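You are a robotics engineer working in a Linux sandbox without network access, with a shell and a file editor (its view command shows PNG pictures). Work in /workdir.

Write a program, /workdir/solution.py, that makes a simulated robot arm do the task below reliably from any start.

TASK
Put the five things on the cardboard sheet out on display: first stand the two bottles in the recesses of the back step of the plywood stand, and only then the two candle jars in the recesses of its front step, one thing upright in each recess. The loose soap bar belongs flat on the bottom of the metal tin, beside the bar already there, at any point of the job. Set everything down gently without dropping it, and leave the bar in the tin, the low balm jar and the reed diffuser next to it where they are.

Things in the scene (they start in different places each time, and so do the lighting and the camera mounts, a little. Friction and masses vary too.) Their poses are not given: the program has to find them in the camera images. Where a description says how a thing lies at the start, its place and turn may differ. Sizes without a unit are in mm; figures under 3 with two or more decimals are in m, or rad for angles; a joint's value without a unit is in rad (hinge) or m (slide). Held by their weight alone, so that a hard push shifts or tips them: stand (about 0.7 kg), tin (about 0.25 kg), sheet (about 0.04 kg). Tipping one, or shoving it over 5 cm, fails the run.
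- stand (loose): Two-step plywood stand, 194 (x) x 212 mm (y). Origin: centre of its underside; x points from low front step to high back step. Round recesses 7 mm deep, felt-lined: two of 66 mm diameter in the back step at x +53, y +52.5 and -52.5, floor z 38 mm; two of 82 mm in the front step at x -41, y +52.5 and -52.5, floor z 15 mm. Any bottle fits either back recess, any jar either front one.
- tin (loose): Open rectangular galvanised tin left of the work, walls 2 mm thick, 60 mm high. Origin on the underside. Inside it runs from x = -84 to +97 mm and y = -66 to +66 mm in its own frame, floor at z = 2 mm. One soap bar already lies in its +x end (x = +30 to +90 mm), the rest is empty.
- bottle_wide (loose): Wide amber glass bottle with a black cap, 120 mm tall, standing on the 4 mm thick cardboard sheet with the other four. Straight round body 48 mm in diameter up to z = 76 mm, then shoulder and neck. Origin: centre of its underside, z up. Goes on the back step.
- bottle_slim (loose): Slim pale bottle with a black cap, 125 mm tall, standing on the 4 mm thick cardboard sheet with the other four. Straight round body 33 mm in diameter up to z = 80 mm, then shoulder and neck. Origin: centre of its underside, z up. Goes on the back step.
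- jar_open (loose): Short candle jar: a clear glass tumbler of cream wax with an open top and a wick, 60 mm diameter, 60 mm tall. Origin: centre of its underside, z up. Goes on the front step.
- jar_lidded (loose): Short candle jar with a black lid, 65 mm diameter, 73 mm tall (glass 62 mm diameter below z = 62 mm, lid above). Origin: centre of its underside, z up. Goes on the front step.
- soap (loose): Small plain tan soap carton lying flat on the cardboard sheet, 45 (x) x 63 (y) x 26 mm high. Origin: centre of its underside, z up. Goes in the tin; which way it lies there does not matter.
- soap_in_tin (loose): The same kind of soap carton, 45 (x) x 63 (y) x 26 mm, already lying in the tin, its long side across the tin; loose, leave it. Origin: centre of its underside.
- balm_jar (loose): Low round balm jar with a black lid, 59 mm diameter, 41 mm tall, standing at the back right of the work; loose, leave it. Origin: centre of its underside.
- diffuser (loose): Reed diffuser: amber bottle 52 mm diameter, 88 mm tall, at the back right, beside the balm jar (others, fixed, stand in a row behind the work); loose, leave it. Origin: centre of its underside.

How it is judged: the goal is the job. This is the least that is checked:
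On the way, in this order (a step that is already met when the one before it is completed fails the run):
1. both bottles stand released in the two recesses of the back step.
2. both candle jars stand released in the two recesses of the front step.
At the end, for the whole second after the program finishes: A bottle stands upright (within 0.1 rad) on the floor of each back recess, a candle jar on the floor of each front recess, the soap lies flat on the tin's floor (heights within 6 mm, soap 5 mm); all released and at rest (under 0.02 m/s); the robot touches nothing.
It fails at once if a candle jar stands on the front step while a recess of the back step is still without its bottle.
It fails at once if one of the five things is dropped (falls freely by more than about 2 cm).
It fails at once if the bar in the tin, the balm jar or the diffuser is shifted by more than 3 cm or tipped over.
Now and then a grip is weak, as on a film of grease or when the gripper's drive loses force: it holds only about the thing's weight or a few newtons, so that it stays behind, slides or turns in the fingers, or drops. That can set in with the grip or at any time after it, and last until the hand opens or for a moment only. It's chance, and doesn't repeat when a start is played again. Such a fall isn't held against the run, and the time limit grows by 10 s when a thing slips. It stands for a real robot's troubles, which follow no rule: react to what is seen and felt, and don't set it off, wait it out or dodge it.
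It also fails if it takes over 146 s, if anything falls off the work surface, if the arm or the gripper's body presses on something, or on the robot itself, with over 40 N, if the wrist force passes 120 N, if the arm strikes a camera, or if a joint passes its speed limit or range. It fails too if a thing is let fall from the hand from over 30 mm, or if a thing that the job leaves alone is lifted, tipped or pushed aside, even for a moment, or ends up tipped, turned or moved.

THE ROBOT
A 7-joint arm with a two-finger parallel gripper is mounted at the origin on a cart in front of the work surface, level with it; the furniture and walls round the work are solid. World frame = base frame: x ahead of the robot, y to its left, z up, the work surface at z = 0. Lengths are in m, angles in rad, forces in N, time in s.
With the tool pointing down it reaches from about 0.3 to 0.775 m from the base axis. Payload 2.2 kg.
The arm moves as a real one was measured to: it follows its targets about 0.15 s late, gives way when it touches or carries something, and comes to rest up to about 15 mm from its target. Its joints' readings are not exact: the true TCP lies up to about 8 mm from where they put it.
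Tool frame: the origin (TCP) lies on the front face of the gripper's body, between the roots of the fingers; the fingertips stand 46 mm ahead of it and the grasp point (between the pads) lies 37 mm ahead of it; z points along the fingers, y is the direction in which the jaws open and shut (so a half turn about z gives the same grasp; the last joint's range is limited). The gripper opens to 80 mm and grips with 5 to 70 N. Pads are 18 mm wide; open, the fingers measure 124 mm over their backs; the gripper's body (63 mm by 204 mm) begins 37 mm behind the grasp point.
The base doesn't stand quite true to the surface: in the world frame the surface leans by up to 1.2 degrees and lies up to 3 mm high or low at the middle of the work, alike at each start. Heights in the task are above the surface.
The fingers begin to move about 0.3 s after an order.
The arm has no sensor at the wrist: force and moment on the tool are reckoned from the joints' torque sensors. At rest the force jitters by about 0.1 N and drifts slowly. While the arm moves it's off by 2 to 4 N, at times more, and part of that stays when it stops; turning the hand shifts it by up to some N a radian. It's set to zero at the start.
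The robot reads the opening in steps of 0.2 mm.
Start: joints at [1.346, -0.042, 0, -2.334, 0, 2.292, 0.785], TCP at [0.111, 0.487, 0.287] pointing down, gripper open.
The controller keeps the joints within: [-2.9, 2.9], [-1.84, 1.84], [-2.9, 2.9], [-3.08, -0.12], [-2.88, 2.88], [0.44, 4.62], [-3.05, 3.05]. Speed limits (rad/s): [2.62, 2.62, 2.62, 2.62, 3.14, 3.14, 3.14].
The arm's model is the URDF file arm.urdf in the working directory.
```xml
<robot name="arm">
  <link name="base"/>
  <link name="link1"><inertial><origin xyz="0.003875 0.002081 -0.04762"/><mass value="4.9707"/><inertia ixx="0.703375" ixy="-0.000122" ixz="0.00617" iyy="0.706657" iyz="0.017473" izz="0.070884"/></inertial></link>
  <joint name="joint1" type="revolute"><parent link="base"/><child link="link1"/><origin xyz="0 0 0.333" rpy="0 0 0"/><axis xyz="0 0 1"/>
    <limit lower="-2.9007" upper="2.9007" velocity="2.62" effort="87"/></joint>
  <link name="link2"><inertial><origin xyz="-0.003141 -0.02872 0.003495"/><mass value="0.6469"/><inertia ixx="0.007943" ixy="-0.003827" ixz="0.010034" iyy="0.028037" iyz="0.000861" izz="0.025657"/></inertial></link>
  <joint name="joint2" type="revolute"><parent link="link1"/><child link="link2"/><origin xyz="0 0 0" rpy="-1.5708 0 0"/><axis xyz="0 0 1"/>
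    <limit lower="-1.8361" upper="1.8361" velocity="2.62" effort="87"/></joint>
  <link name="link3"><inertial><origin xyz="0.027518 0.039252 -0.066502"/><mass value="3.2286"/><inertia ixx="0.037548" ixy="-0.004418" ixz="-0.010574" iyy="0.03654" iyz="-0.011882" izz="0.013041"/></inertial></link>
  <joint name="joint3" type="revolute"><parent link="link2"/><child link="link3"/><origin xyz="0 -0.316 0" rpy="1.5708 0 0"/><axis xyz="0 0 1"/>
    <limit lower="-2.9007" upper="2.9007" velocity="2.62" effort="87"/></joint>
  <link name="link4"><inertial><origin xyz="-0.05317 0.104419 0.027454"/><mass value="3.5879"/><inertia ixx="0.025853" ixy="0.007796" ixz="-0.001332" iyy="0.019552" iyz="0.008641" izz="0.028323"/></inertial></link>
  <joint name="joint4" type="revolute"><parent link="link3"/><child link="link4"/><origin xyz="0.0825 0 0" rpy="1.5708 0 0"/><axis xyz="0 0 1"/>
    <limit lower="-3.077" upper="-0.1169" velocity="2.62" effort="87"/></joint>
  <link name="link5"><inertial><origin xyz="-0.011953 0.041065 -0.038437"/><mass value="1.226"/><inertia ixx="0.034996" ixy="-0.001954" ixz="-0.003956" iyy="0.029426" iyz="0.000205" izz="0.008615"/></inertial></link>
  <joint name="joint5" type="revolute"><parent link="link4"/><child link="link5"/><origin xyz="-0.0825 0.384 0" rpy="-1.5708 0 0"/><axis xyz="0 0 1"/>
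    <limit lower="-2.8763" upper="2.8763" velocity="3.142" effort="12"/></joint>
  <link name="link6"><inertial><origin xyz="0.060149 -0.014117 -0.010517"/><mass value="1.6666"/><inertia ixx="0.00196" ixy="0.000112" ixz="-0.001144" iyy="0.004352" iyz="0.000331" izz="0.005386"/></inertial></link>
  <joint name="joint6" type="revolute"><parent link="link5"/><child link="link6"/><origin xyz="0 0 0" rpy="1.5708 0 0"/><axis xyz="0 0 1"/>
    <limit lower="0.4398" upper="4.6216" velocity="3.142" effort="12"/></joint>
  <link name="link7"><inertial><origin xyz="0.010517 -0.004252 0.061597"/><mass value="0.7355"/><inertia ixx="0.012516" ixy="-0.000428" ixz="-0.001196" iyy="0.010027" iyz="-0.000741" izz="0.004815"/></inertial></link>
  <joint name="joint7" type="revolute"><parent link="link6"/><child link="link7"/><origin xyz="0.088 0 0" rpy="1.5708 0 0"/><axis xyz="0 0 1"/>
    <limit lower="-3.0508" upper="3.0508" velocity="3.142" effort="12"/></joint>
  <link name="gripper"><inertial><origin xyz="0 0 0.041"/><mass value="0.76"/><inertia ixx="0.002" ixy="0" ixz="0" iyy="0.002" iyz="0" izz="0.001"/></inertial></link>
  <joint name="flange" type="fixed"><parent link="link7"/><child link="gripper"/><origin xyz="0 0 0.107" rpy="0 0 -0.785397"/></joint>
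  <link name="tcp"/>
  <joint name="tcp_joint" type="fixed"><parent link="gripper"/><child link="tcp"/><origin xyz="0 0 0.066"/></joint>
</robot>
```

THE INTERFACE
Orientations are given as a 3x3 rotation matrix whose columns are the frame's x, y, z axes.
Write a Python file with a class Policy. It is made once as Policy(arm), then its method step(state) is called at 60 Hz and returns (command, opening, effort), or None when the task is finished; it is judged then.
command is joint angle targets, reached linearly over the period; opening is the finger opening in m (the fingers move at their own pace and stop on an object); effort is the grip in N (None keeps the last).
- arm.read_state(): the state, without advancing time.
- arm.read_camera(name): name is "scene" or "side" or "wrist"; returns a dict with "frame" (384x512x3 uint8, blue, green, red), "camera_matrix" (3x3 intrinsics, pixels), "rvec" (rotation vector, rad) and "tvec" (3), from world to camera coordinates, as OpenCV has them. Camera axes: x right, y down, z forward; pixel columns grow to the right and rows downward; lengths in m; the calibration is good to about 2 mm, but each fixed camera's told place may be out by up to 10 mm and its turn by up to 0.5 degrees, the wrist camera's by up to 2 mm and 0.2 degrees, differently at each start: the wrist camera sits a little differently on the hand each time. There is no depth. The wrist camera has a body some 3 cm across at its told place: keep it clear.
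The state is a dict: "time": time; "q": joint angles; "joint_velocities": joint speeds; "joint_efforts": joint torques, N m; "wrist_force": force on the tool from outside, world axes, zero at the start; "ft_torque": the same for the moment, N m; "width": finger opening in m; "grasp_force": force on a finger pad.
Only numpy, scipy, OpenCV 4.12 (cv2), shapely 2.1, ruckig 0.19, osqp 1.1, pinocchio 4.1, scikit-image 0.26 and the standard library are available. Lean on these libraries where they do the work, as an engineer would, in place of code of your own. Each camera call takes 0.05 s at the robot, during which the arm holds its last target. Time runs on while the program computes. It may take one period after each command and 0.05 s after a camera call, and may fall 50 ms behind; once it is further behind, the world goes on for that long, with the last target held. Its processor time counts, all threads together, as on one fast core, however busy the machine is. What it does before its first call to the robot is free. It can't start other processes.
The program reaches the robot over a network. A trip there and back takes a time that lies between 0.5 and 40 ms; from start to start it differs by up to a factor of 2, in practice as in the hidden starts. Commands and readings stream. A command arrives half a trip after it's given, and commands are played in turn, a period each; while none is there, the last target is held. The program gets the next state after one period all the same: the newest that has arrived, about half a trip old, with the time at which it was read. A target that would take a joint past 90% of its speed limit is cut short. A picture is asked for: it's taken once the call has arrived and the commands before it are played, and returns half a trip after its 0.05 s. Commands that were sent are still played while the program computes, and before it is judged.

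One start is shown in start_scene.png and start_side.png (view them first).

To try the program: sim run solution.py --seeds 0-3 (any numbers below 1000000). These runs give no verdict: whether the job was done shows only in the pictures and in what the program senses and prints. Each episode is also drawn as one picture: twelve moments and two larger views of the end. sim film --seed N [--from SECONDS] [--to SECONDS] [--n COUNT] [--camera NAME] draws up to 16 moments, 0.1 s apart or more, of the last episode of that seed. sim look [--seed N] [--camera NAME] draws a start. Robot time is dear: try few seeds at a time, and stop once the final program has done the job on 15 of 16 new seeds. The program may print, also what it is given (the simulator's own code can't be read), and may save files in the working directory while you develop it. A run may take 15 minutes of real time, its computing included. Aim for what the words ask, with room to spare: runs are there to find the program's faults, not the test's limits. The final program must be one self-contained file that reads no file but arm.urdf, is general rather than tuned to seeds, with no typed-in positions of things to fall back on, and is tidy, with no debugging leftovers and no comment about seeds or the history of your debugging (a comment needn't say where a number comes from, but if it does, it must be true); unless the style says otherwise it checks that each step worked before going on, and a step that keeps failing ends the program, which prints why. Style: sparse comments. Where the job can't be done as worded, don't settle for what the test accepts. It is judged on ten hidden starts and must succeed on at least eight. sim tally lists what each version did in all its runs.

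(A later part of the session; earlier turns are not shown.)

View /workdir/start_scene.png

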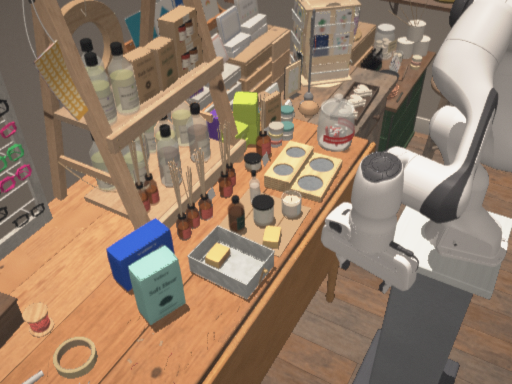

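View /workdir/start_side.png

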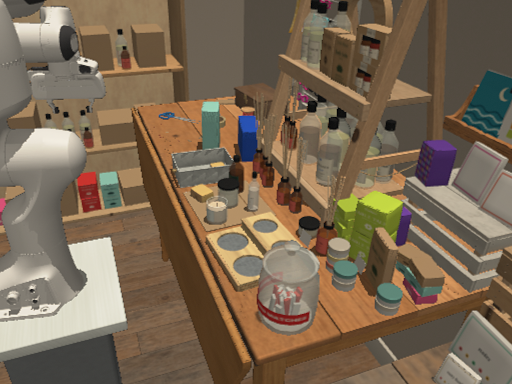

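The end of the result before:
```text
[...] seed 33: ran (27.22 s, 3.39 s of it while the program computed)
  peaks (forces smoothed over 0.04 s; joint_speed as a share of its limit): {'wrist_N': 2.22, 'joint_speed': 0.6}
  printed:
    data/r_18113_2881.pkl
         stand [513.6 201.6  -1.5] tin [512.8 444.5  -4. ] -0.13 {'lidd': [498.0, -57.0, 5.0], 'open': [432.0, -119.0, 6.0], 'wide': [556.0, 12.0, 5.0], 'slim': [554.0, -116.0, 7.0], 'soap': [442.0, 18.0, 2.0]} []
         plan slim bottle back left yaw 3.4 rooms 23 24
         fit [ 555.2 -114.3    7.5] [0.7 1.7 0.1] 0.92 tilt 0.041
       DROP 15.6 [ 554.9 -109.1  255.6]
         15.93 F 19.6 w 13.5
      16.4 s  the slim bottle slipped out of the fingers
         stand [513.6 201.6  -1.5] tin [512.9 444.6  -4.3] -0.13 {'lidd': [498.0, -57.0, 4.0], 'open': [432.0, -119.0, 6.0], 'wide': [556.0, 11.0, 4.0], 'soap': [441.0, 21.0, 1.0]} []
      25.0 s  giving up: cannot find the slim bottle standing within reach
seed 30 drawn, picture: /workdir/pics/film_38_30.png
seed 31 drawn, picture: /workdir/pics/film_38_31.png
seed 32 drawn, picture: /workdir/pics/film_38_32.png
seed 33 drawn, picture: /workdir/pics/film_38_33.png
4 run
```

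```bash
cd /workdir && wc -l solution.py && sed -n 1,420p solution.py
```

```bash
cd /workdir && sed -n 420,900p solution.py
```

```bash
cd /workdir && ls pics | tail -20; ls dev; cat dev/drop.py; cat dev/logged.py; sim tally | tail -40
```

```text
927 solution.py
"""Stands two bottles, then two candle jars, in a display stand and lays a soap bar in a tin."""
from collections import Counter, deque
from dataclasses import dataclass
from functools import cache
from itertools import product

import cv2
import numpy as np
import pinocchio as pin
import ruckig
import shapely
from skimage.feature import peak_local_max

DT = 1 / 60


# ---------------------------------------------------------------- vision

# Image channels. Shadows leave the first three alone: log(green / blue), log(red / green), yellow that is not red.
YELLOW, RED, TAN, LIGHT = range(4)
BLACK = {YELLOW: (-0.1, 0.4), RED: (-0.15, 0.33), LIGHT: (0, 4.3)}
AMBER = {RED: (0.25, 0.7), LIGHT: (0, 4.65)}
PALE = {YELLOW: (0, 0.3), RED: (-0.2, 0.25), LIGHT: (4.1, 6)}
WAX = {YELLOW: (0.13, 0.4), RED: (-0.2, 0.3), LIGHT: (4.1, 6)}
GREY = {YELLOW: (-0.1, 0.3), RED: (-0.15, 0.25)}
CARDBOARD = {TAN: (0.41, 0.8)}

CELL = 0.002
GRID = np.stack(np.meshgrid(np.arange(0.3, 0.72, CELL), np.arange(-0.28, 0.62, CELL), indexing="ij"), -1)
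WORKSPACE = shapely.box(0.365, -0.22, 0.64, 0.54) & shapely.Point(0, 0).buffer(0.76)
IN_WORKSPACE = shapely.contains_xy(WORKSPACE, GRID[..., 0], GRID[..., 1])


class View:
    """A wrist camera picture with the fingers masked out."""

    def __init__(self, shot, opening):
        self.matrix = np.asarray(shot["camera_matrix"], float)
        self.rotation = cv2.Rodrigues(np.asarray(shot["rvec"], float))[0]
        self.centre = -self.rotation.T @ np.ravel(shot["tvec"])
        blue, green, red = cv2.split(cv2.GaussianBlur(np.log(shot["frame"].astype("f4") + 8), (0, 0), 0.7))
        self.channels = [green - blue, red - green, green - blue - 1.5 * np.maximum(red - green - 0.3, 0),
                         np.maximum(np.maximum(blue, green), red)]
        for channel in self.channels:
            channel[300:, :int(212 - 1480 * opening)] = np.nan
            channel[300:, int(198 + 1480 * opening):] = np.nan

    def project(self, points):
        p = (points - self.centre) @ (self.matrix @ self.rotation).T
        return p[..., :2] / np.maximum(p[..., 2:], 1e-3)

    def sample(self, channel, pixels):
        return cv2.remap(self.channels[channel], pixels.astype("f4"), None, cv2.INTER_LINEAR, borderValue=np.nan)

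    def has(self, colour, pixels):
        values = [(self.sample(channel, pixels), *limits) for channel, limits in colour.items()]
        return np.all([(low < value) & (value < high) for value, low, high in values], 0)


@dataclass
class Outline:
    """A convex part whose silhouette shows in a channel, which rises outward by about `step`."""
    points: np.ndarray
    channel: int
    step: float
    colour: dict
    weight: float = 1.0
    sunk: float = 0.0
    thin: bool = False


def rings(*profile, at=(0, 0)):
    angle = np.linspace(0, 2 * np.pi, 32, endpoint=False)
    return np.vstack([np.c_[at[0] + r * np.cos(angle), at[1] + r * np.sin(angle), np.full(32, z)] for r, z in profile])


def corners(xs, ys, zs):
    return np.array([(x, y, z) for x in xs for y in ys for z in zs])


def placed(position, yaw=0.0, pitch=0.0):
    return pin.SE3(pin.rpy.rpyToMatrix(0, pitch, yaw), np.array(position, float))


def moved(pose, points):
    return pose.translation + points @ pose.rotation.T


def heading(pose):
    return np.arctan2(pose.rotation[1, 0], pose.rotation[0, 0])


def silhouette(outline, pose, view):
    points = moved(pose, outline.points)
    if outline.sunk:
        hidden = ((points - points.mean(0)) * (view.centre - points))[:, :2].sum(1) > 0
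        points[hidden, 2] += outline.sunk
    pixels = view.project(points)
    order = cv2.convexHull(pixels.astype("f4"), returnPoints=False)[:, 0]
    order = np.r_[order, order[0]]
    sides = np.diff(pixels[order], axis=0)
    lengths = np.linalg.norm(sides, axis=1)
    run = np.r_[0, np.cumsum(lengths)]
    stations = (np.arange(48) + 0.5) * run[-1] / 48
    side = np.searchsorted(run, stations) - 1
    share = ((stations - run[side]) / lengths[side])[:, None]
    points = points[order[side]] * (1 - share) + points[order[side + 1]] * share
    return points, (sides[side] / lengths[side, None])[:, ::-1] * [1, -1]


def find_edges(outline, pose, view, reach):
    """Silhouette points, their image normals, and the offset and strength of the edge near each."""
    points, normals = silhouette(outline, pose, view)
    steps = np.arange(-reach - 3, reach + 4)
    profile = view.sample(outline.channel, view.project(points)[:, None] + steps[:, None] * normals[:, None])
    seen = np.isfinite(profile).all(1)
    points, normals, profile = points[seen], normals[seen], profile[seen] / outline.step
    if outline.thin:
        rise = (profile[:, 4:] + profile[:, :-4]) / 2 - profile[:, 2:-2]
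    else:
        rise = profile[:, 3:-1] - profile[:, 1:-3]
    steps = steps[2:-2]
    merit = np.sqrt(np.maximum(rise, 0)) * np.exp(-0.5 * (steps / (reach + 0.5)) ** 2)
    merit[:, 1:-1] *= (rise[:, 1:-1] >= rise[:, 2:]) & (rise[:, 1:-1] >= rise[:, :-2])
    best = merit[:, 1:-1].argmax(1) + 1
    row = np.arange(len(best))
    before, peak, after = rise[row, best - 1], rise[row, best], rise[row, best + 1]
    offset = steps[best] + np.clip(0.5 * (after - before) / np.maximum(2 * peak - before - after, 1e-6), -0.5, 0.5)
    return points, normals, offset, np.clip(peak, 0, 1) * (merit[row, best] > 0)


def fit(outlines, start, views, spread, reaches=(7, 5, 3, 2, 2)):
    """Fits a pose to the edges; `spread` says how far it may shift and turn. Returns it with its support, 0 to 1."""
    pose, drift, support = start.copy(), np.zeros(6), 0.0
    stiffness = 1 / np.maximum(spread, 1e-6) ** 2
    for reach in reaches:
        information, gradient, found, sought = np.diag(stiffness), -stiffness * drift, 0.0, 0.0
        for view in views:
            for outline in outlines:
                points, normals, offset, strength = find_edges(outline, pose, view, reach)
                nudged = view.project(points[:, None] + 1e-4 * np.eye(3)) - view.project(points)[:, None]
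                shift = (nudged * normals[:, None]).sum(2) / 1e-4
                jac = np.c_[shift, np.cross(points - pose.translation, shift)]
                weight = 0.2 * outline.weight * strength / (1 + (offset / (0.4 * reach)) ** 2)
                information += (jac.T * weight) @ jac
                gradient += (jac.T * weight) @ offset
                found += outline.weight * (strength * np.exp(-0.5 * (offset / 1.5) ** 2)).sum()
                sought += outline.weight * len(offset)
        change = np.linalg.solve(information, gradient)
        drift += change
        pose = pin.SE3(pin.exp3(change[3:]) @ pose.rotation, pose.translation + change[:3])
        support = found / max(sought, 36 * sum(outline.weight for outline in outlines))
    return pose, support


def colour_match(outlines, pose, views):
    """How much of the inside of the outlines has the right colour, 0 to 1."""
    shares = []
    for outline in outlines:
        right = seen = 0
        for view in views:
            border = view.project(silhouette(outline, pose, view)[0])
            inside = border.mean(0) + np.array([0.3, 0.55, 0.75])[:, None, None] * (border - border.mean(0))
            right += view.has(outline.colour, inside).sum()
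            seen += np.isfinite(view.sample(LIGHT, inside)).sum()
        shares.append(min(right / max(seen, 1) / 0.6, 1))
    return np.average(shares, weights=[outline.weight for outline in outlines])


def best_fit(outlines, starts, views, spread, reaches=(7, 5, 3, 2, 2), allowed=lambda pose: True):
    """The best of the fits from several starts, scored by edges and colour."""
    fits = [fit(outlines, start, views, spread, reaches) for start in starts]
    scored = [(pose, support * colour_match(outlines, pose, views)) for pose, support in fits if allowed(pose)]
    return max(scored, key=lambda result: result[1], default=(None, 0.0))


def propose(outline, views, rests, count):
    """Slides the outline's footprint over the workspace in each resting pose; returns the best matching poses."""
    height = moved(rests[0], outline.points)[:, 2].mean()
    slopes = coloured = seen = 0
    for view in views:
        pixels = view.project(np.dstack([GRID, np.full(GRID.shape[:2], height)]))
        plan = cv2.GaussianBlur(view.sample(outline.channel, pixels), (5, 5), 0.8) / outline.step
        slope = np.maximum(cv2.Laplacian(plan, -1), 0)[None] if outline.thin else np.stack(np.gradient(plan))
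        seen = seen + np.isfinite(slope).all(0)
        slopes = slopes + np.nan_to_num(slope / np.sqrt((slope**2).sum(0) + 0.3**2))
        coloured = coloured + view.has(outline.colour, pixels)
    slopes, coloured = (slopes / (seen + 0.5)).astype("f4"), (coloured / (seen + 0.5)).astype("f4")
    matches = []
    for rest in rests:
        footprint = cv2.convexHull((moved(rest, outline.points)[:, 1::-1] / CELL * 0.98).astype("f4"))
        half = int(np.abs(footprint).max()) + 4
        shape = cv2.fillConvexPoly(np.zeros((2 * half + 1,) * 2, "f4"), ((footprint + half) * 16).astype("i4"), 1, shift=4)
        kernels = -np.stack(np.gradient(cv2.GaussianBlur(shape, (0, 0), 0.7)))
        if outline.thin:
            kernels = (kernels**2).sum(0)[None]
        kernels /= np.linalg.norm(kernels, axis=0).sum()
        edges = sum(cv2.filter2D(slope, -1, kernel) for slope, kernel in zip(slopes, kernels))
        matches.append(edges * np.minimum(0.1 + cv2.filter2D(coloured, -1, shape / shape.sum()), 0.8))
    peaks = peak_local_max(np.max(matches, 0) * IN_WORKSPACE, min_distance=4, num_peaks=count, exclude_border=False)
    return [placed([*GRID[i, j], 0]) * rests[np.argmax([match[i, j] for match in matches])] for i, j in peaks]


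# ---------------------------------------------------------------- the things

@dataclass(eq=False)
class Thing:
    name: str
    goals: tuple
    hull: np.ndarray
    outlines: list
    widths: tuple  # across which it can be gripped
    hold: float    # height of the TCP above its underside when gripped


BACK, FRONT, IN_TIN = ("back left", "back right"), ("front left", "front right"), ("tin",)
RECESSES = {"back left": (0.053, 0.0525, 0.038), "back right": (0.053, -0.0525, 0.038),
            "front left": (-0.041, 0.0525, 0.015), "front right": (-0.041, -0.0525, 0.015)}
STAND = [Outline(rings((0.033 if name in BACK else 0.041, z), at=(x, y)), YELLOW, 0.15, GREY, sunk=0.007)
         for name, (x, y, z) in RECESSES.items()]
STEPS = [corners((-0.097, 0.009), (-0.106, 0.106), (0, 0.022)), corners((0.009, 0.097), (-0.106, 0.106), (0, 0.045))]
TIN = [Outline(np.r_[corners((-0.086, 0.1), (-0.0675, 0.0675), (0,)),
                     corners((-0.0885, 0.1015), (-0.0695, 0.0695), (0.062,))], YELLOW, 0.12, GREY)]
TIN_PARTS = [corners(xs, ys, (0, top)) for xs, ys, top in (
    ((-0.086, -0.084), (-0.068, 0.068), 0.06), ((0.097, 0.099), (-0.068, 0.068), 0.06),
    ((-0.086, 0.099), (-0.068, -0.066), 0.06), ((-0.086, 0.099), (0.066, 0.068), 0.06),
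    ((0.03, 0.09), (-0.05, 0.05), 0.028))]
TIN_FLOOR = 0.002
LEVELS = (0.0, 0.007, 0.02, 0.042)  # the low and high end of the leaning table, and the two steps
CARTON = corners((-0.0225, 0.0225), (-0.0315, 0.0315), (0, 0.026))

# The bottles are too tall for the fingers to reach the body from above; they are held by the straight part of the cap.
WIDE = Thing("wide bottle", BACK, rings((0.024, 0), (0.024, 0.076), (0.011, 0.12)),
             [Outline(rings((0.0106, 0.107), (0.0106, 0.12)), LIGHT, 0.3, BLACK),
              Outline(rings((0.0235, 0.01), (0.0235, 0.076), (0.012, 0.087)), LIGHT, 0.3, AMBER, 0.4)], (0.021,), 0.1575)
SLIM = Thing("slim bottle", BACK, rings((0.0165, 0), (0.0165, 0.08), (0.0075, 0.125)),
             [Outline(rings((0.0072, 0.111), (0.0072, 0.125)), LIGHT, 0.4, BLACK),
              Outline(rings((0.0165, 0.005), (0.0165, 0.08), (0.008, 0.097)), YELLOW, 0.04, PALE, 0.4)], (0.0145,), 0.161)
OPEN_JAR = Thing("open jar", FRONT, rings((0.03, 0), (0.03, 0.06)),
                 [Outline(rings((0.029, 0.06)), YELLOW, 0.03, WAX, thin=True),
                  Outline(rings((0.029, 0.06)), LIGHT, -0.08, WAX, 0.5, thin=True),
                  Outline(rings((0.03, 0.002), (0.03, 0.06)), YELLOW, 0.04, WAX, 0.5)], (0.06,), 0.081)
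LIDDED_JAR = Thing("lidded jar", FRONT, rings((0.031, 0), (0.0325, 0.062), (0.0325, 0.073)),
                   [Outline(rings((0.0322, 0.064), (0.0322, 0.073)), LIGHT, 0.4, BLACK),
                    Outline(rings((0.031, 0.002), (0.0322, 0.064), (0.0322, 0.073)), YELLOW, 0.04, GREY, 0.3)], (0.062,), 0.083)
# The soap is held by its top 9 mm only, so that the gripper's body stays above the tin's rim.
SOAP = Thing("soap", IN_TIN, CARTON,
             [Outline(CARTON[1::2], TAN, -0.08, CARDBOARD), Outline(CARTON, TAN, -0.08, CARDBOARD, 0.7)], (0.045, 0.063), 0.063)
THINGS = (LIDDED_JAR, OPEN_JAR, WIDE, SLIM, SOAP)


def solid(pose, points):
    """A body as the planner sees it: footprint and top."""
    points = moved(pose, points)
    return shapely.convex_hull(shapely.multipoints(points[:, :2])), points[:, 2].max()


# Footprints and heights that the hand stays out of: the row behind the work and the scenery at both ends.
KEEP_OUT = [(shapely.box(0.715, -0.4, 0.9, 0.7), 0.45),
            (shapely.Polygon([(0.668, 0.075), (0.652, 0.14), (0.652, 0.3), (0.66, 0.4), (0.72, 0.4), (0.72, 0.075)]), 0.27),
            (shapely.box(0.614, -0.07, 0.72, 0.06), 0.05),
            (shapely.box(0.641, -0.15, 0.72, -0.04), 0.27),
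            (shapely.Polygon([(0.64, -0.15), (0.62, -0.21), (0.62, -0.4), (0.72, -0.4), (0.72, -0.15)]), 0.085),
            (shapely.Point(0.482, -0.275).buffer(0.067), 0.19),
            (shapely.Polygon([(0.535, 0.566), (0.592, 0.548), (0.635, 0.67), (0.575, 0.69)]), 0.17),
            (shapely.Polygon([(0.65, 0.455), (0.71, 0.44), (0.75, 0.6), (0.69, 0.62)]), 0.13)]


def centre(thing, pose):
    return moved(pose, thing.hull).mean(0)


def top(thing, pose):
    return moved(pose, thing.hull)[:, 2].max()


def refit(thing, starts, views, allowed=lambda pose: True):
    """The best pose near any of the starts, and its score. One view alone says little about height."""
    if thing is SOAP:  # its printed side has the sheet's colour, which offers false edges
        starts = [start * placed([shift, 0, 0]) for start in starts for shift in (-0.006, 0, 0.006)]
    spread = (0.01, 0.01, 0.004 if len(views) > 1 else 0.0015, 0.03, 0.03, 0.3 * (thing is SOAP))
    return best_fit(thing.outlines, starts, views, spread, (10, 7, 5, 3, 2, 2), allowed)


class Scene:
    """Where the stand, the tin and the five things are."""

    def __init__(self):
        self.stand = self.tin = None
        self.poses, self.filled = {}, {}

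    def update(self, views):
        search = dict(views=views, spread=(0.03, 0.03, 0.004, 0, 0, 0.3), reaches=(15, 10, 7, 5, 3, 2, 2))
        stands = [self.stand] if self.stand else [
            start * placed([0, side, 0]) for start in propose(STAND[2], views, [placed([0, 0, 0])], 3) for side in (0, 0.105)]
        tins = [self.tin] if self.tin else propose(TIN[0], views, [placed([0, 0, 0], yaw) for yaw in np.arange(-3, 4) / 8], 4)
        (self.stand, stand_score), (self.tin, tin_score) = best_fit(STAND, stands, **search), best_fit(TIN, tins, **search)
        if stand_score < 0.15 or tin_score < 0.25:
            raise GiveUp("cannot find the stand and the tin")
        known, filled, self.poses, self.filled = self.poses, self.filled, {}, {}
        for thing, before in known.items():
            pose, score = refit(thing, [before], views)
            if thing in filled and score > 0.3 and np.linalg.norm(centre(thing, pose) - centre(thing, before)) < 0.008:
                self.poses[thing], self.filled[thing] = before, filled[thing]
            elif score > 0.55 and self.plausible(thing, pose):
                self.note(thing, pose)
        for thing in THINGS:
            if thing not in self.poses:
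                pose, score = self.search(thing, views, LEVELS if known else LEVELS[:2])
                if score < (0.45 if known else 0.3):
                    raise GiveUp(f"cannot find the {thing.name} standing within reach")
                self.note(thing, pose)

    def search(self, thing, views, levels):
        yaws = np.arange(-6, 6) * np.pi / 12 if thing is SOAP else (0,)
        starts = [start for z in levels for start in propose(thing.outlines[0], views, [placed([0, 0, z], yaw) for yaw in yaws], 4)]
        return refit(thing, starts, views, lambda pose: self.plausible(thing, pose))

    def plausible(self, thing, pose):
        """Whether the pose is in the workspace, off the bar in the tin and clear of the other things."""
        spot = shapely.Point(centre(thing, pose)[:2])
        taken = KEEP_OUT + [solid(self.tin, TIN_PARTS[-1])] + [
            solid(at, other.hull) for other, at in self.poses.items() if other is not thing]
        return WORKSPACE.contains(spot) and not any(area.contains(spot) for area, _ in taken)

    def note(self, thing, pose):
        self.poses[thing] = pose
        self.filled.pop(thing, None)
        if goal := self.goal_reached(thing):
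            self.filled[thing] = goal

    def seat(self, goal):
        if goal in RECESSES:
            return placed(self.stand.act(np.array(RECESSES[goal])))
        return placed(self.tin.act(np.array([-0.03, 0, TIN_FLOOR])), heading(self.tin))

    def fixtures(self):
        return KEEP_OUT + [solid(self.stand, step) for step in STEPS] + [solid(self.tin, part) for part in TIN_PARTS]

    def obstacles(self, but=None):
        return self.fixtures() + [solid(pose, thing.hull) for thing, pose in self.poses.items() if thing is not but]

    def goal_reached(self, thing):
        pose = self.poses[thing]
        if pose.rotation[2, 2] < np.cos(0.08):
            return None
        if thing is SOAP:
            x, y, z = self.tin.actInv(pose.translation)
            return "tin" if -0.07 < x < 0.02 and abs(y) < 0.05 and abs(z - TIN_FLOOR) < 0.008 else None
        for goal in thing.goals:
            offset = pose.translation - self.seat(goal).translation
            slack = (0.033 if goal in BACK else 0.041) - thing.hull[0, 0]
            if np.hypot(*offset[:2]) < slack + 0.001 and abs(offset[2]) < 0.008:
                return goal
        return None


# ---------------------------------------------------------------- planning

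FINGER_LENGTH = 0.046
LEAST, TIGHT, AMPLE = 0.001, 0.005, 0.016


def hand_parts(opening, load=None):
    """Corner points of the hand's parts in the tool frame; `load` is a held thing's."""
    half = opening / 2
    parts = [corners((-0.0315, 0.0315), (-0.103, 0.103), (0, -0.066)),
             rings((0.02, -0.027), at=(0.083, 0.0174))[::4], rings((0.053, -0.066), (0.053, -0.15))[::2]]
    for side, (thickness, span) in product((-1, 1), ((0.012, (0.036, FINGER_LENGTH)), (0.015, (0.024, 0.036)), (0.022, (0, 0.024)))):
        parts.append(corners((-0.0105, 0.0105), (side * half, side * (half + thickness)), span))
    return parts if load is None else parts + [load]


def gaps(poses, parts, obstacles):
    """Level and vertical gaps between parts and obstacles, indexed [pose, part, obstacle]."""
    poses = np.atleast_2d(poses)
    rotations = np.array([tool_rotation(*pose[3:]) for pose in poses])
    areas, tops = np.array([area for area, _ in obstacles]), np.array([top for _, top in obstacles])
    level, vertical = [], []
    for part in parts:
        points = poses[:, None, :3] + np.einsum("nij,kj->nki", rotations, part)
        footprints = shapely.convex_hull(shapely.linestrings(points[..., :2]))
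        level.append(shapely.distance(footprints[:, None], areas))
        vertical.append(points[..., 2].min(1)[:, None] - tops)
    return np.stack(level, 1), np.stack(vertical, 1)


def clearance(poses, parts, obstacles):
    """Room round the hand on its way straight down to each pose; heights are known better, so count for more."""
    level, vertical = gaps(poses, parts, obstacles)
    return np.maximum(level, 3 * vertical).min((1, 2))


def reachable(pose):
    """Whether the arm gets there and its last joint has the range for the yaw."""
    return np.hypot(*pose[:2]) < 0.77 and -2.1 < pose[3] - np.arctan2(pose[1], pose[0]) < 3.68


@dataclass
class Grip:
    pose: np.ndarray
    width: float
    opening: float
    room: float
    merit: float


def best_grip(poses, costs, width, opening, obstacles, load=None):
    poses = np.array(poses)
    room = np.where([reachable(pose) for pose in poses], clearance(poses, hand_parts(opening, load), obstacles), -0.01)
    merit = np.minimum(room, AMPLE) + 0.05 * np.minimum(room, 2 * AMPLE) - costs - 0.001 * np.abs(poses[:, 3] - np.pi)
    best = np.argmax(merit + (room > LEAST))
    return Grip(poses[best], width, opening, room[best], merit[best])


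def plan_pick(thing, pose, width, obstacles):
    if thing is SOAP:
        above = centre(thing, pose) + [0, 0, thing.hold - 0.013]
        square = heading(pose) + (np.pi / 2 if width == thing.widths[0] else 0)
        twists = np.linspace(-1, 1, 7) * (0.5 if width == thing.widths[0] else 0.25)
```

```text
        twists = np.linspace(-1, 1, 7) * (0.5 if width == thing.widths[0] else 0.25)
        options = [(square % np.pi + half_turn + twist, shift, 0.03 * abs(twist) + 0.4 * abs(shift))
                   for half_turn in (0, np.pi) for twist in twists for shift in (-0.008, 0, 0.008)]
    else:
        above = pose.act(np.array([0, 0, thing.hold - FINGER_LENGTH])) + [0, 0, FINGER_LENGTH]
        options = [(yaw, 0, 0) for yaw in np.pi + np.arange(-24, 10) * np.pi / 24]
    poses = np.array([np.r_[above + shift * tool_rotation(yaw)[:, 0], yaw, 0] for yaw, shift, _ in options])
    costs = np.array([cost for *_, cost in options])
    grips = [best_grip(poses, costs, width, min(width + 0.025, 0.08), obstacles)]
    if grips[0].room < TIGHT:
        shallower = top(thing, pose) - (above[2] - FINGER_LENGTH) - 0.011 if thing.goals is FRONT else 0
        grips += [best_grip(poses + [0, 0, rise, 0, 0], costs + 0.002 + 0.1 * rise, width, width + 0.012, obstacles)
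                  for rise in {0, shallower}]
    return max(grips, key=lambda grip: (grip.room > LEAST, grip.merit))


def held_pose(thing, before):
    """A thing's pose in the tool frame once the jaws have centred it; they square it up in their own direction only."""
    stem = np.array([0, 0, thing.hold - FINGER_LENGTH])
    tilt = lean(before) if abs(lean(before)) > 0.07 else 0.0
    rotation = tool_rotation(0, tilt).T @ pin.rpy.rpyToMatrix(0, 0, -heading(before))
    return pin.SE3(rotation, before.act(stem) * [1, 0, 1] - rotation @ stem)


def lean(in_hand):
    """The pitch of the hand that stands a held thing upright."""
    return np.arctan2(-in_hand.rotation[0, 2], -in_hand.rotation[2, 2])


def plan_place(thing, seat, width, obstacles):
    """Tool pose for a thing that hangs centred in the hand."""
    above = seat.translation + [0, 0, thing.hold]
    if thing is SOAP:
        options = [(heading(seat) + np.pi + twist, seat.rotation @ [x, y, 0])
                   for twist in (-0.15, 0, 0.15) for x in (-0.012, -0.006, 0, 0.006) for y in (-0.008, -0.004, 0, 0.004)]
        along = (sum(thing.widths) - width) / 2
        load = corners((-along, along), (-width / 2, width / 2), (thing.hold,))
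    else:
        options = [(yaw, np.zeros(3)) for yaw in np.pi + np.arange(-12, 10) * np.pi / 24]
        load = rings((thing.hull[0, 0], thing.hold - 0.015))[::2]
    poses = [np.r_[above + shift, yaw, 0] for yaw, shift in options]
    costs = np.array([0.05 * np.linalg.norm(shift) for _, shift in options])
    return best_grip(poses, costs, width, min(width + (0.008 if thing is SOAP else 0.02), 0.08), obstacles, load)


def plan_nudge(scene):
    """A stroke with shut fingers that takes a hemmed-in soap to where it can be gripped, or None.

    The fingers push it from behind or, where there is no room for that, drag it by its top.
    """
    pose, obstacles = scene.poses[SOAP], scene.obstacles(but=SOAP)
    middle = np.r_[centre(SOAP, pose)[:2], top(SOAP, pose)]
    options = []
    for angle, distance in product(np.arange(8) * np.pi / 4, (0.02, 0.035, 0.06)):
        way = tool_rotation(angle)[:, 0]
        pushed = placed(way * distance) * pose
        footprint = solid(pushed, CARTON)[0]
        if not WORKSPACE.buffer(-0.03).contains(footprint.centroid) or any(footprint.overlaps(area) for area, _ in obstacles):
            continue
        after = max(plan_pick(SOAP, pushed, width, obstacles).room for width in SOAP.widths)
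        if after < 2 * TIGHT:
            continue
        facing = np.abs(way @ pose.rotation)[:2]
        rear = np.min(np.array(SOAP.widths) / 2 / (facing + 1e-6))
        styles = [(False, pitch) for pitch in (0, 0.15, 0.3) if facing.max() > 0.9] + [(True, 0)] * (distance < 0.04)
        for (dragging, pitch), yaw in product(styles, np.pi + np.arange(-8, 4) * np.pi / 12):
            tips = corners((-0.01, 0.01), (-0.014, 0.014), (FINGER_LENGTH,)) @ tool_rotation(yaw, pitch).T
            start = middle - np.r_[tips.mean(0)[:2], tips[:, 2].min()]
            start += 0.008 * way if dragging else -way * (rear + np.ptp(tips @ way) / 2 + 0.006) - [0, 0, 0.009]
            stroke = [np.r_[start + way * run, yaw, pitch] for run in np.linspace(0, distance + 0.006 * (not dragging), 3)]
            room = clearance(stroke, hand_parts(0), obstacles).min()
            if room > 2 * LEAST and reachable(stroke[0]) and reachable(stroke[-1]):
                merit = min(2 * room, after, AMPLE) - 0.02 * distance - 0.3 * np.ptp(tips @ way) - 0.005 * pitch - 0.008 * dragging
                options.append((merit, stroke[0], stroke[-1], dragging))
    return max(options, key=lambda option: option[0])[1:] if options else None


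def plan_moves(scene):
    """The moves still to make, in the order and to the recesses that leave the hand the most room."""
    fixtures = scene.fixtures()

    @cache
    def body(thing, goal):
        return solid(scene.seat(goal) if goal else scene.poses[thing], thing.hull)

    def near(others, pose):
        spot = shapely.Point(pose.translation[:2])
        return frozenset(other for other in others if body(*other)[0].distance(spot) < 0.14)

    def reaches_over(thing, goal, others):
        source = scene.poses[thing].translation
        distance = {at: np.linalg.norm(scene.seat(at).translation - source) for at in thing.goals}
        return any(distance.get(at, np.inf) < distance[goal] for _, at in others)

    @cache
    def pick(thing, width, others):
        return plan_pick(thing, scene.poses[thing], width, fixtures + [body(*other) for other in others])

    @cache
    def place(thing, goal, width, others):
        return plan_place(thing, scene.seat(goal), width, fixtures + [body(*other) for other in others])

    @cache
    def search(state):
        waiting = [thing for thing, goal in state if not goal]
        options = []
        for thing in waiting:
            if thing.goals is FRONT and any(other.goals is BACK for other in waiting):
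                continue
            others = [entry for entry in state if entry[0] is not thing]
            for goal in (goal for goal in thing.goals if goal not in dict(state).values()):
                later_cost, later = search(tuple((other, goal if other is thing else at) for other, at in state))
                for width in thing.widths:
                    grips = (pick(thing, width, near(others, scene.poses[thing])),
                             place(thing, goal, width, near(others, scene.seat(goal))))
                    cost = sum(np.exp(-grip.merit / 0.004) + (10 + len(waiting)) * (grip.room <= LEAST) for grip in grips)
                    cost += 0.04 * reaches_over(thing, goal, others)
                    if thing is SOAP:  # it can creep over the sheet, so the later it goes, the more room it needs
                        delay = len(THINGS) - len(scene.filled) - len(waiting)
                        cost += 0.01 * delay + min(np.exp((0.006 * delay - grips[0].room) / 0.008), 1) / 2
                    options.append((cost + later_cost, [(thing, goal, *grips), *later]))
        return min(options, key=lambda option: option[0], default=(0, []))

    return search(tuple((thing, scene.filled.get(thing)) for thing in THINGS))[1]


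def passing_height(start, end, parts, obstacles):
    """The lowest TCP height at which the hand can go level from one pose to the other."""
    count = int(np.linalg.norm(end[:2] - start[:2]) / 0.015 + abs(end[3] - start[3]) / 0.12) + 2
    poses = np.linspace(start, end, count)
    level, vertical = gaps(poses, parts, obstacles)
    margin = np.minimum(0.012, 0.8 * np.minimum(level[0], level[-1]) + (np.minimum(level[0], level[-1]) == 0))
    return (poses[:, 2, None, None] - vertical)[level < margin].max(initial=0) + 0.017


def plan_carry(start, end, parts, obstacles):
    """Way points of a low route, so that a thing that slips has not far to fall."""
    middle = (start + end) / 2
    routes = [[start, end]] + [[start, np.r_[x, y, middle[2], yaw, 0], end] for x in (0.44, 0.5, 0.555)
                               for y, yaw in ((start[1], start[3]), (middle[1], middle[3]), (end[1], end[3]))]
    options = []
    for route in routes:
        legs = list(zip(route, route[1:]))
        height = max(start[2] + 0.02, end[2] + 0.02, *(passing_height(a, b, parts, obstacles) for a, b in legs))
        length = sum(np.linalg.norm(b[:2] - a[:2]) + 0.04 for a, b in legs)
        options.append((height + 0.2 * length, [at_height(pose, height) for pose in route]))
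    return min(options, key=lambda option: option[0])[1]


def at_height(pose, z):
    return np.r_[pose[:2], z, pose[3:]]


# ---------------------------------------------------------------- the arm

def tool_rotation(yaw, pitch=0.0):
    return pin.rpy.rpyToMatrix(np.pi, pitch, yaw)


def tool_frame(pose):
    return pin.SE3(tool_rotation(*pose[3:]), pose[:3].copy())


class Servo:
    """Turns tool poses (x, y, z, yaw, pitch) into joint targets for the soft, sticky arm."""

    STIFF_JOINT = np.diag([40, 30, 50, 25, 35, 25, 10.0])
    DAMP_JOINT = np.diag([4, 6, 5, 5, 3, 2, 1.0])
    STIFF_TOOL = np.diag([700] * 3 + [25.0] * 3)
    DAMP_TOOL = np.diag([25] * 3 + [3.2] * 3)
    FRICTION = 0.85 * np.array([1.1, 1.3, 0.9, 0.8, 0.8, 1.2, 0.8])
    BIAS = np.array([0, -1.4, 0, 0.75, 0, 0.2, 0])
    LAG = 6

    def __init__(self):
        self.model = pin.buildModelFromUrdf("arm.urdf")
        self.data = self.model.createData()
        self.tcp = self.model.getFrameId("tcp")
        self.trim, self.sense = np.zeros(7), np.zeros(7)
        self.past = deque(maxlen=2 * self.LAG + 1)

    def forward(self, q):
        pin.framesForwardKinematics(self.model, self.data, q)
        return self.data.oMf[self.tcp].copy()

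    def jacobian(self, q):
        return pin.computeFrameJacobian(self.model, self.data, q, self.tcp, pin.LOCAL_WORLD_ALIGNED)

    def inverse(self, pose, q):
        rotation = tool_rotation(*pose[3:])
        for _ in range(30):
            at = self.forward(q)
            error = np.r_[pose[:3] - at.translation, pin.log3(rotation @ at.rotation.T), -q[2]]
            if np.abs(error).max() < 1e-7:
                break
            q = q + np.linalg.solve(np.vstack([self.jacobian(q), np.eye(7)[2]]), error)
        return q

    def command(self, pose, measured, trimming):
        past = self.past
        q = self.inverse(pose, past[-1] if past else measured)
        past.extend([q] * (1 if past else past.maxlen))
        stride = q - past[-2]
        if trimming:
            error = past[-1 - self.LAG] - measured
            speed = np.abs(q - past[0]).max() / (2 * self.LAG * DT)
            self.trim += 1.5 * error * DT / (1 + (speed / 0.1) ** 2)
            self.sense += 3 * error * DT / 0.003
        self.sense = np.clip(self.sense + stride / 0.003, -1, 1)
        jac = self.jacobian(q)
        torque = (self.BIAS + self.FRICTION * self.sense
                  + (self.DAMP_JOINT + jac.T @ self.DAMP_TOOL @ jac) @ stride / DT
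                  + pin.crba(self.model, self.data, q) @ (q - 2 * past[-2] + past[-3]) / DT**2)
        target = q + self.trim + np.linalg.solve(self.STIFF_JOINT + jac.T @ self.STIFF_TOOL @ jac, torque)
        return np.clip(target, self.model.lowerPositionLimit + 0.03, self.model.upperPositionLimit - 0.03)


# ---------------------------------------------------------------- the job

class GiveUp(Exception):
    """The job cannot be finished."""


class Setback(Exception):
    """A step failed and may be tried again."""

    def __init__(self, reason, look_round=True):
        super().__init__(reason)
        self.look_round = look_round


FAST, CARRY, SLOW, CREEP = 0.35, 0.2, 0.1, 0.02
GRIP_FORCE, MOST_FORCE = 40, 70
SURVEY = [np.array([x, y, 0.35, np.pi, 0])
          for x, y in ((0.49, 0.42), (0.49, 0.26), (0.57, 0.22), (0.49, 0.1), (0.57, -0.03), (0.49, -0.05))]
MOST_TRIES, MOST_ROUNDS = 4, 25


class Policy:
    def __init__(self, arm):
        self.arm = arm
        self.servo = Servo()
        self.generator = ruckig.Ruckig(5, DT)
        self.path, self.point = ruckig.InputParameter(5), ruckig.OutputParameter(5)
        self.path.synchronization = ruckig.Synchronization.Phase
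        self.path.max_acceleration = [0.9, 0.9, 0.9, 3, 2]
        self.path.max_jerk = [5, 5, 5, 15, 10]
        self.forces = deque(maxlen=30)
        self.scene = Scene()
        self.state = self.pose = None
        self.opening, self.trimming = 0.08, True
        self.held_width, self.effort, self.slack = None, GRIP_FORCE, 0.0
        self.job = self.run()

    def step(self, state):
        self.state = state
        self.forces.append(np.array(state["wrist_force"]))
        slack = self.held_width and state["grasp_force"] < 0.6 * self.effort
        self.slack = self.slack + DT if slack else 0.0
        if slack:
            self.effort = MOST_FORCE
        try:
            next(self.job)
        except StopIteration:
            return None
        return self.servo.command(self.pose, np.array(state["q"]), self.trimming), self.opening, self.effort

    def say(self, text):
        print(f"{self.state['time']:6.1f} s  {text}")

    def tcp(self):
        return self.servo.forward(np.array(self.state["q"]))

    def force(self, count=3):
        return np.mean(list(self.forces)[-count:], 0)

    def wait(self, seconds):
        for _ in range(round(seconds / DT)):
            yield

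    def move(self, goal, speed, stop=lambda: False):
        """Moves in a straight line. Brakes and returns True if `stop` comes true on the way."""
        path, stopped, struck = self.path, False, False
        path.control_interface = ruckig.ControlInterface.Position
        path.current_position, path.target_position = list(self.pose), list(goal)
        path.max_velocity = [speed] * 3 + [1.3, 0.8]
        rising = np.allclose(goal[:2], self.pose[:2]) and goal[2] > self.pose[2]
        while True:
            struck = struck or (not rising and np.linalg.norm(self.force() - self.force(30)) > 10)
            if not stopped and (struck or stop()):
                stopped, path.control_interface = True, ruckig.ControlInterface.Velocity
            result = self.generator.update(path, self.point)
            self.point.pass_to_input(path)
            self.pose = np.array(self.point.new_position)
            yield
            if result != ruckig.Result.Working:
                if struck:
                    raise Setback("the hand struck something")
                return stopped

    def travel(self, goal):
        """Takes the empty hand over everything in the way."""
        height = goal[2]
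        if self.scene.stand:
            height = max(height, passing_height(self.pose, goal, hand_parts(0.08), self.scene.obstacles()) + 0.01)
        if height > self.pose[2] + 1e-3 and self.scene.stand:
            yield from self.move(at_height(self.pose, height), FAST)
        yield from self.move(at_height(goal, height), FAST)
        if height > goal[2] + 1e-3:
            yield from self.descend(goal, CARRY)

    def pushed_up(self, force):
        rest = self.force(6)[2]
        return lambda: self.force()[2] - rest > force

    def descend(self, goal, speed):
        if (yield from self.move(goal, speed, self.pushed_up(7))):
            raise Setback("the hand met something on its way down")

    def look(self):
        yield from self.wait(0.25)
        return View(self.arm.read_camera("wrist"), self.state["width"])

    def open_to(self, opening):
        self.opening, self.held_width = opening, None
        for _ in range(120):
            if self.state["width"] > opening - 0.002:
                self.trimming = True
                return
            yield
        raise GiveUp("the fingers do not open")

    def close(self):
        self.opening, self.effort, self.trimming = 0.0, GRIP_FORCE, False
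        widths = deque(maxlen=10)
        for tick in range(120):
            yield
            widths.append(self.state["width"])
            if tick > 36 and np.ptp(widths) < 0.0005:
                break
        self.held_width = self.state["width"]

    def lost(self):
        return self.held_width is not None and self.state["width"] < min(0.7 * self.held_width, self.held_width - 0.004)

    def touch_down(self, lowest):
        """Creeps down until the load is borne from below, then eases off."""
        self.trimming = False
        borne = self.pushed_up(3)
        yield from self.move(at_height(self.pose, lowest), CREEP, lambda: borne() or self.lost())
        yield from self.wait(0.15)
        yield from self.move(at_height(self.pose, max(self.pose[2], self.tcp().translation[2] - 0.001)), CREEP)

    def survey(self):
        views = []
        self.opening = 0.08
        for station in sorted(SURVEY, key=lambda station: station[1] * (-1 if self.pose[1] > 0.2 else 1)):
            yield from self.travel(station)
            views.append((yield from self.look()))
        self.scene.update(views)

    def sight(self, thing, over):
        """Looks at a thing from just above. Returns whether it still is where it was thought to be."""
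        scene, expected = self.scene, self.scene.poses[thing]
        self.opening = 0.08
        yield from self.travel(at_height(over, top(thing, expected) + FINGER_LENGTH + (0.08 if thing is SOAP else 0.04)))
        view = yield from self.look()
        pose, score = refit(thing, [expected], [view])
        if score < 0.6:
            pose, score = max((pose, score), scene.search(thing, [view], (expected.translation[2],)), key=lambda found: found[1])
        if score < 0.4:
            raise Setback(f"the {thing.name} is not where it was seen")
        scene.note(thing, pose)
        return np.linalg.norm(pose.translation - expected.translation) < 0.008 and thing not in scene.filled

    def pick(self, thing, width):
        """Grips a thing from above. Returns its pose in the tool frame."""
        pose = self.scene.poses[thing]
        grip = plan_pick(thing, pose, width, self.scene.obstacles(but=thing))
        if grip.room <= LEAST:
            raise Setback(f"no room to grip the {thing.name}")
        self.opening = grip.opening
        if abs(grip.pose[3] - self.pose[3]) > 0.15:
            yield from self.travel(at_height(grip.pose, self.pose[2]))
        yield from self.descend(at_height(grip.pose, top(thing, pose) + FINGER_LENGTH + 0.012), SLOW)
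        yield from self.wait(0.2)
        yield from self.descend(grip.pose, SLOW)
        yield from self.wait(0.2)
        in_hand = held_pose(thing, self.tcp().actInv(pose))
        yield from self.close()
        if not -0.005 < self.held_width - width < (0.014 if thing is SOAP else 0.005):
            problem = f"the fingers closed to {1000 * self.held_width:.0f} mm on the {thing.name}"
        elif self.state["grasp_force"] < GRIP_FORCE / 2:
            problem = f"the grip on the {thing.name} is weak"
        else:
            self.trimming = True
            return in_hand
        yield from self.open_to(grip.opening)
        raise Setback(problem, look_round=False)

    def set_down(self, pose, opening):
        borne = self.pushed_up(6)
        if not (yield from self.move(at_height(pose, pose[2] + 0.01), SLOW, lambda: borne() or self.lost())):
            yield from self.wait(0.25)
            yield from self.touch_down(pose[2] - 0.008)
        yield from self.open_to(min(opening, 0.08))

    def carry(self, thing, goal, in_hand):
        obstacles, start = self.scene.obstacles(but=thing), self.pose
        width = min(thing.widths, key=lambda width: abs(width - self.held_width))
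        place = plan_place(thing, self.scene.seat(goal), width, obstacles)
        opening = place.opening + max(self.held_width - width, 0)
        turn = place.pose[3], lean(in_hand)
        end = np.r_[place.pose[:3] - [0, 0, thing.hold] - tool_rotation(*turn) @ in_hand.translation, turn]
        parts = hand_parts(opening, moved(in_hand, thing.hull))
        for pose in plan_carry(start, end, parts, obstacles):
            faltered = yield from self.move(pose, CARRY, lambda: self.lost() or self.slack > 0.03)
            below = at_height(self.pose, start[2])
            unmoved = np.allclose(below, start)
            if faltered and not self.lost():
                if unmoved or (start[2] - thing.hold < 0.015 and clearance(below, parts, obstacles)[0] > TIGHT):
                    yield from self.set_down(below, opening)
                    self.scene.poses[thing] = tool_frame(below) * in_hand
                    raise Setback(f"the grip on the {thing.name} gave way, so it was set down", look_round=False)
                yield from self.move(pose, CARRY, self.lost)
            if self.lost():
                raise Setback(f"the {thing.name} slipped out of the fingers", look_round=not unmoved)
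        yield from self.set_down(end, opening)
        self.scene.poses[thing] = self.tcp() * in_hand

    def check(self, thing, goal):
        scene = self.scene
        felt = scene.poses[thing]
        seated = placed([0, 0, scene.seat(goal).translation[2] - felt.translation[2]]) * felt
        yield from self.move(at_height(self.pose, top(thing, felt) + FINGER_LENGTH + 0.07), CARRY)
        view = yield from self.look()
        pose, score = refit(thing, [felt, seated], [view])
        if score > 0.4:
            scene.note(thing, pose)
        if thing not in scene.filled:
            raise Setback(f"the {thing.name} is not in its place")
        self.say(f"{thing.name}: {scene.filled[thing]}")

    def nudge(self, start, end, dragging):
        pose = self.scene.poses[SOAP]
        hover = top(SOAP, pose) + FINGER_LENGTH + 0.012
        self.opening = 0.0
        yield from self.travel(at_height(start, hover + 0.05))
        yield from self.wait(0.6)
        yield from self.descend(at_height(start, hover), SLOW)
        yield from self.wait(0.25)
        if dragging:
            yield from self.touch_down(start[2] - 0.008)
        else:
            yield from self.descend(start, SLOW)
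        yield from self.move(at_height(end, self.pose[2]), 2 * CREEP)
        yield from self.wait(0.15)
        self.trimming = True
        yield from self.move(at_height(end, hover + 0.05), SLOW)
        self.scene.poses[SOAP] = placed(0.9 * (end - start)[:3]) * pose

    def back_off(self):
        """Sets down whatever is still held and takes the hand up."""
        if self.held_width and not self.lost():
            yield from self.touch_down(FINGER_LENGTH + 0.01)
            yield from self.open_to(min(self.held_width + 0.015, 0.08))
        self.held_width, self.trimming = None, True
        yield from self.move(at_height(self.pose, self.pose[2] + 0.06), CARRY)

    def shelve_next(self):
        moves = plan_moves(self.scene)
        if any(thing is SOAP and grip.room < TIGHT for thing, _, grip, _ in moves) and (stroke := plan_nudge(self.scene)):
            if (yield from self.sight(SOAP, stroke[0])) and (stroke := plan_nudge(self.scene)):
                self.say(f"{'dragging' if stroke[2] else 'pushing'} the soap into the open")
                yield from self.nudge(*stroke)
            return
        thing, goal, grip, place = moves[0]
        if min(grip.room, place.room) <= LEAST:
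            raise Setback(f"no room to move the {thing.name}")
        if (yield from self.sight(thing, grip.pose)):
            in_hand = yield from self.pick(thing, grip.width)
```

```text
look_1.png
look_10.png
look_11.png
look_12.png
look_13.png
look_14.png
look_15.png
look_16.png
look_2.png
look_3.png
look_4.png
look_5.png
look_6.png
look_7.png
look_8.png
look_9.png
part_0_1.png
part_1_3.png
part_2_2.png
part_3_25.png
cap0.py
cap1.py
cap2.py
drop.py
ident.py
ident2.py
lg.py
logged.py
motion.py
prof.py
shots.py
t1.py
t2.py
t3.py
t4.py
t5.py
t6.py
t7.py
t8.py
tune.py
u.py
v1.py
vision.py
import sys; sys.path.insert(0,'/workdir'); sys.path.insert(0,'/workdir/dev')
import numpy as np, solution as S, logged as L
rng=np.random.default_rng()
class Policy(L.Policy):
    todo={'wide bottle':1,'slim bottle':1,'open jar':1,'lidded jar':1,'soap':1}; drop=None; left=2
    def carry(s,thing,goal,ih):
        if s.left and s.todo.get(thing.name) and rng.random()<(.7 if 'bottle' in thing.name else .6):
            s.todo[thing.name]=0; s.left-=1; s.drop=s.state['time']+rng.uniform(.3,2.); s.w=s.held_width; s.said=0
        try: yield from super().carry(thing,goal,ih)
        finally: s.drop=None
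    def step(s,st):
        r=super().step(st)
        if r and s.drop and s.drop<st['time']<s.drop+.25 and s.opening==0:
            if not s.said: s.said=1; print('   DROP',round(st['time'],1),s.pose[:3]*1000)
            return r[0],s.w+.006,r[2]
        return r
import sys,pickle,time,os,traceback; sys.path.insert(0,'/workdir')
import numpy as np
import solution as S
np.set_printoptions(linewidth=200,suppress=True,precision=1)
_bf=S.refit
def bf(th,starts,views,*a,**k):
    p,s=_bf(th,starts,views,*a,**k)
    if p is not None and len(views)==1: print('     fit',(p.translation*1000),((p.translation-starts[0].translation)*1000) if len(starts)<3 else 'search',round(s,2),'tilt',round(np.arccos(p.rotation[2,2]),3))
    return p,s
S.refit=bf
_pn=S.plan_moves
def pn(sc):
    m=_pn(sc); r=m[0]; print('     plan',r[0].name,r[1],'yaw',round(r[2].pose[3],2),'rooms',round(r[2].room*1000),round(r[3].room*1000)); return m
S.plan_moves=pn
_up=S.Scene.update
def up(sc,v):
    try: _up(sc,v)
    finally: print('     stand',sc.stand.translation*1000,'tin',sc.tin.translation*1000,round(S.heading(sc.tin),2),{t.name[:4]:(p.translation*1000).round().tolist() for t,p in sc.poses.items()},list(sc.filled.values()))
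S.Scene.update=up
class Arm:
    def __init__(s,arm,P): s.a=arm; s.P=P
    def read_state(s): return s.a.read_state()
    def read_camera(s,n):
        o=s.a.read_camera(n); s.P.shots.append(dict(o,st=s.P.state)); return o
class Policy(S.Policy):
    def __init__(s,arm):
        s.shots=[]; s.log=[]; s.fn=f'data/r_{int(time.time())%100000:05d}_{os.getpid()}.pkl'; print(s.fn); super().__init__(Arm(arm,s))
    def close(s):
        e=(s.tcp().translation-s.pose[:3])*1000
        yield from super().close()
        s.say(f'   closed {s.state["width"]*1000:.1f} F {s.state["grasp_force"]:.1f} err {e} force {s.force()}')
    def touch_down(s,low):
        yield from super().touch_down(low)
        s.say(f'   touched {(s.tcp().translation[2]-low-.008)*1000:.1f} err {(s.tcp().translation-s.pose[:3])*1000} w {s.state["width"]*1000:.1f}')
    def step(s,st):
        if s.held_width and s.opening==0:
            lo=st['grasp_force']<28
            if lo!=getattr(s,'lo',False): print(f"     {st['time']:.2f} F {st['grasp_force']:.1f} w {st['width']*1000:.1f}")
            s.lo=lo
        else: s.lo=False
        if len(s.shots)==6 and not getattr(s,'d',0): s.d=1; pickle.dump((s.shots,s.log),open(s.fn,'wb'))
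        try: r=super().step(st)
        except Exception: traceback.print_exc(file=sys.stdout); r=None
        if r is None: pickle.dump((s.shots,s.log),open(s.fn,'wb'))
        else: s.log.append((st,s.pose.copy(),s.opening,s.tcp().translation))
        return r
version 1, dev/cap0.py: 2 runs, on seeds 0-1; peak wrist force 0 N, highest fall 0 mm, largest shift of a thing to be left alone 0 mm
version 2, dev/cap1.py: 2 runs, on seeds 0-1; peak wrist force 2 N, highest fall 0 mm, largest shift of a thing to be left alone 0 mm
version 3, dev/cap2.py: 5 runs, on seeds 8-11,14; peak wrist force 2 N, highest fall 0 mm, largest shift of a thing to be left alone 0 mm
version 4, dev/logged.py: 8 runs, on seeds 0-7; peak wrist force 182 N, highest fall 0 mm, largest shift of a thing to be left alone 0 mm
version 5, dev/prof.py: 2 runs, on seeds 3,5; peak wrist force 3 N, highest fall 0 mm, largest shift of a thing to be left alone 0 mm
version 6, dev/logged.py: 5 runs, on seeds 1-5; peak wrist force 6 N, highest fall 0 mm, largest shift of a thing to be left alone 0 mm
version 7, dev/logged.py: 10 runs, on seeds 20-27; peak wrist force 7 N, highest fall 0 mm, largest shift of a thing to be left alone 0 mm
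version 8, dev/drop.py: 4 runs, on seeds 30-33; peak wrist force 18 N, highest fall 56 mm, largest shift of a thing to be left alone 0 mm
The program as it stands hasn't run.
```

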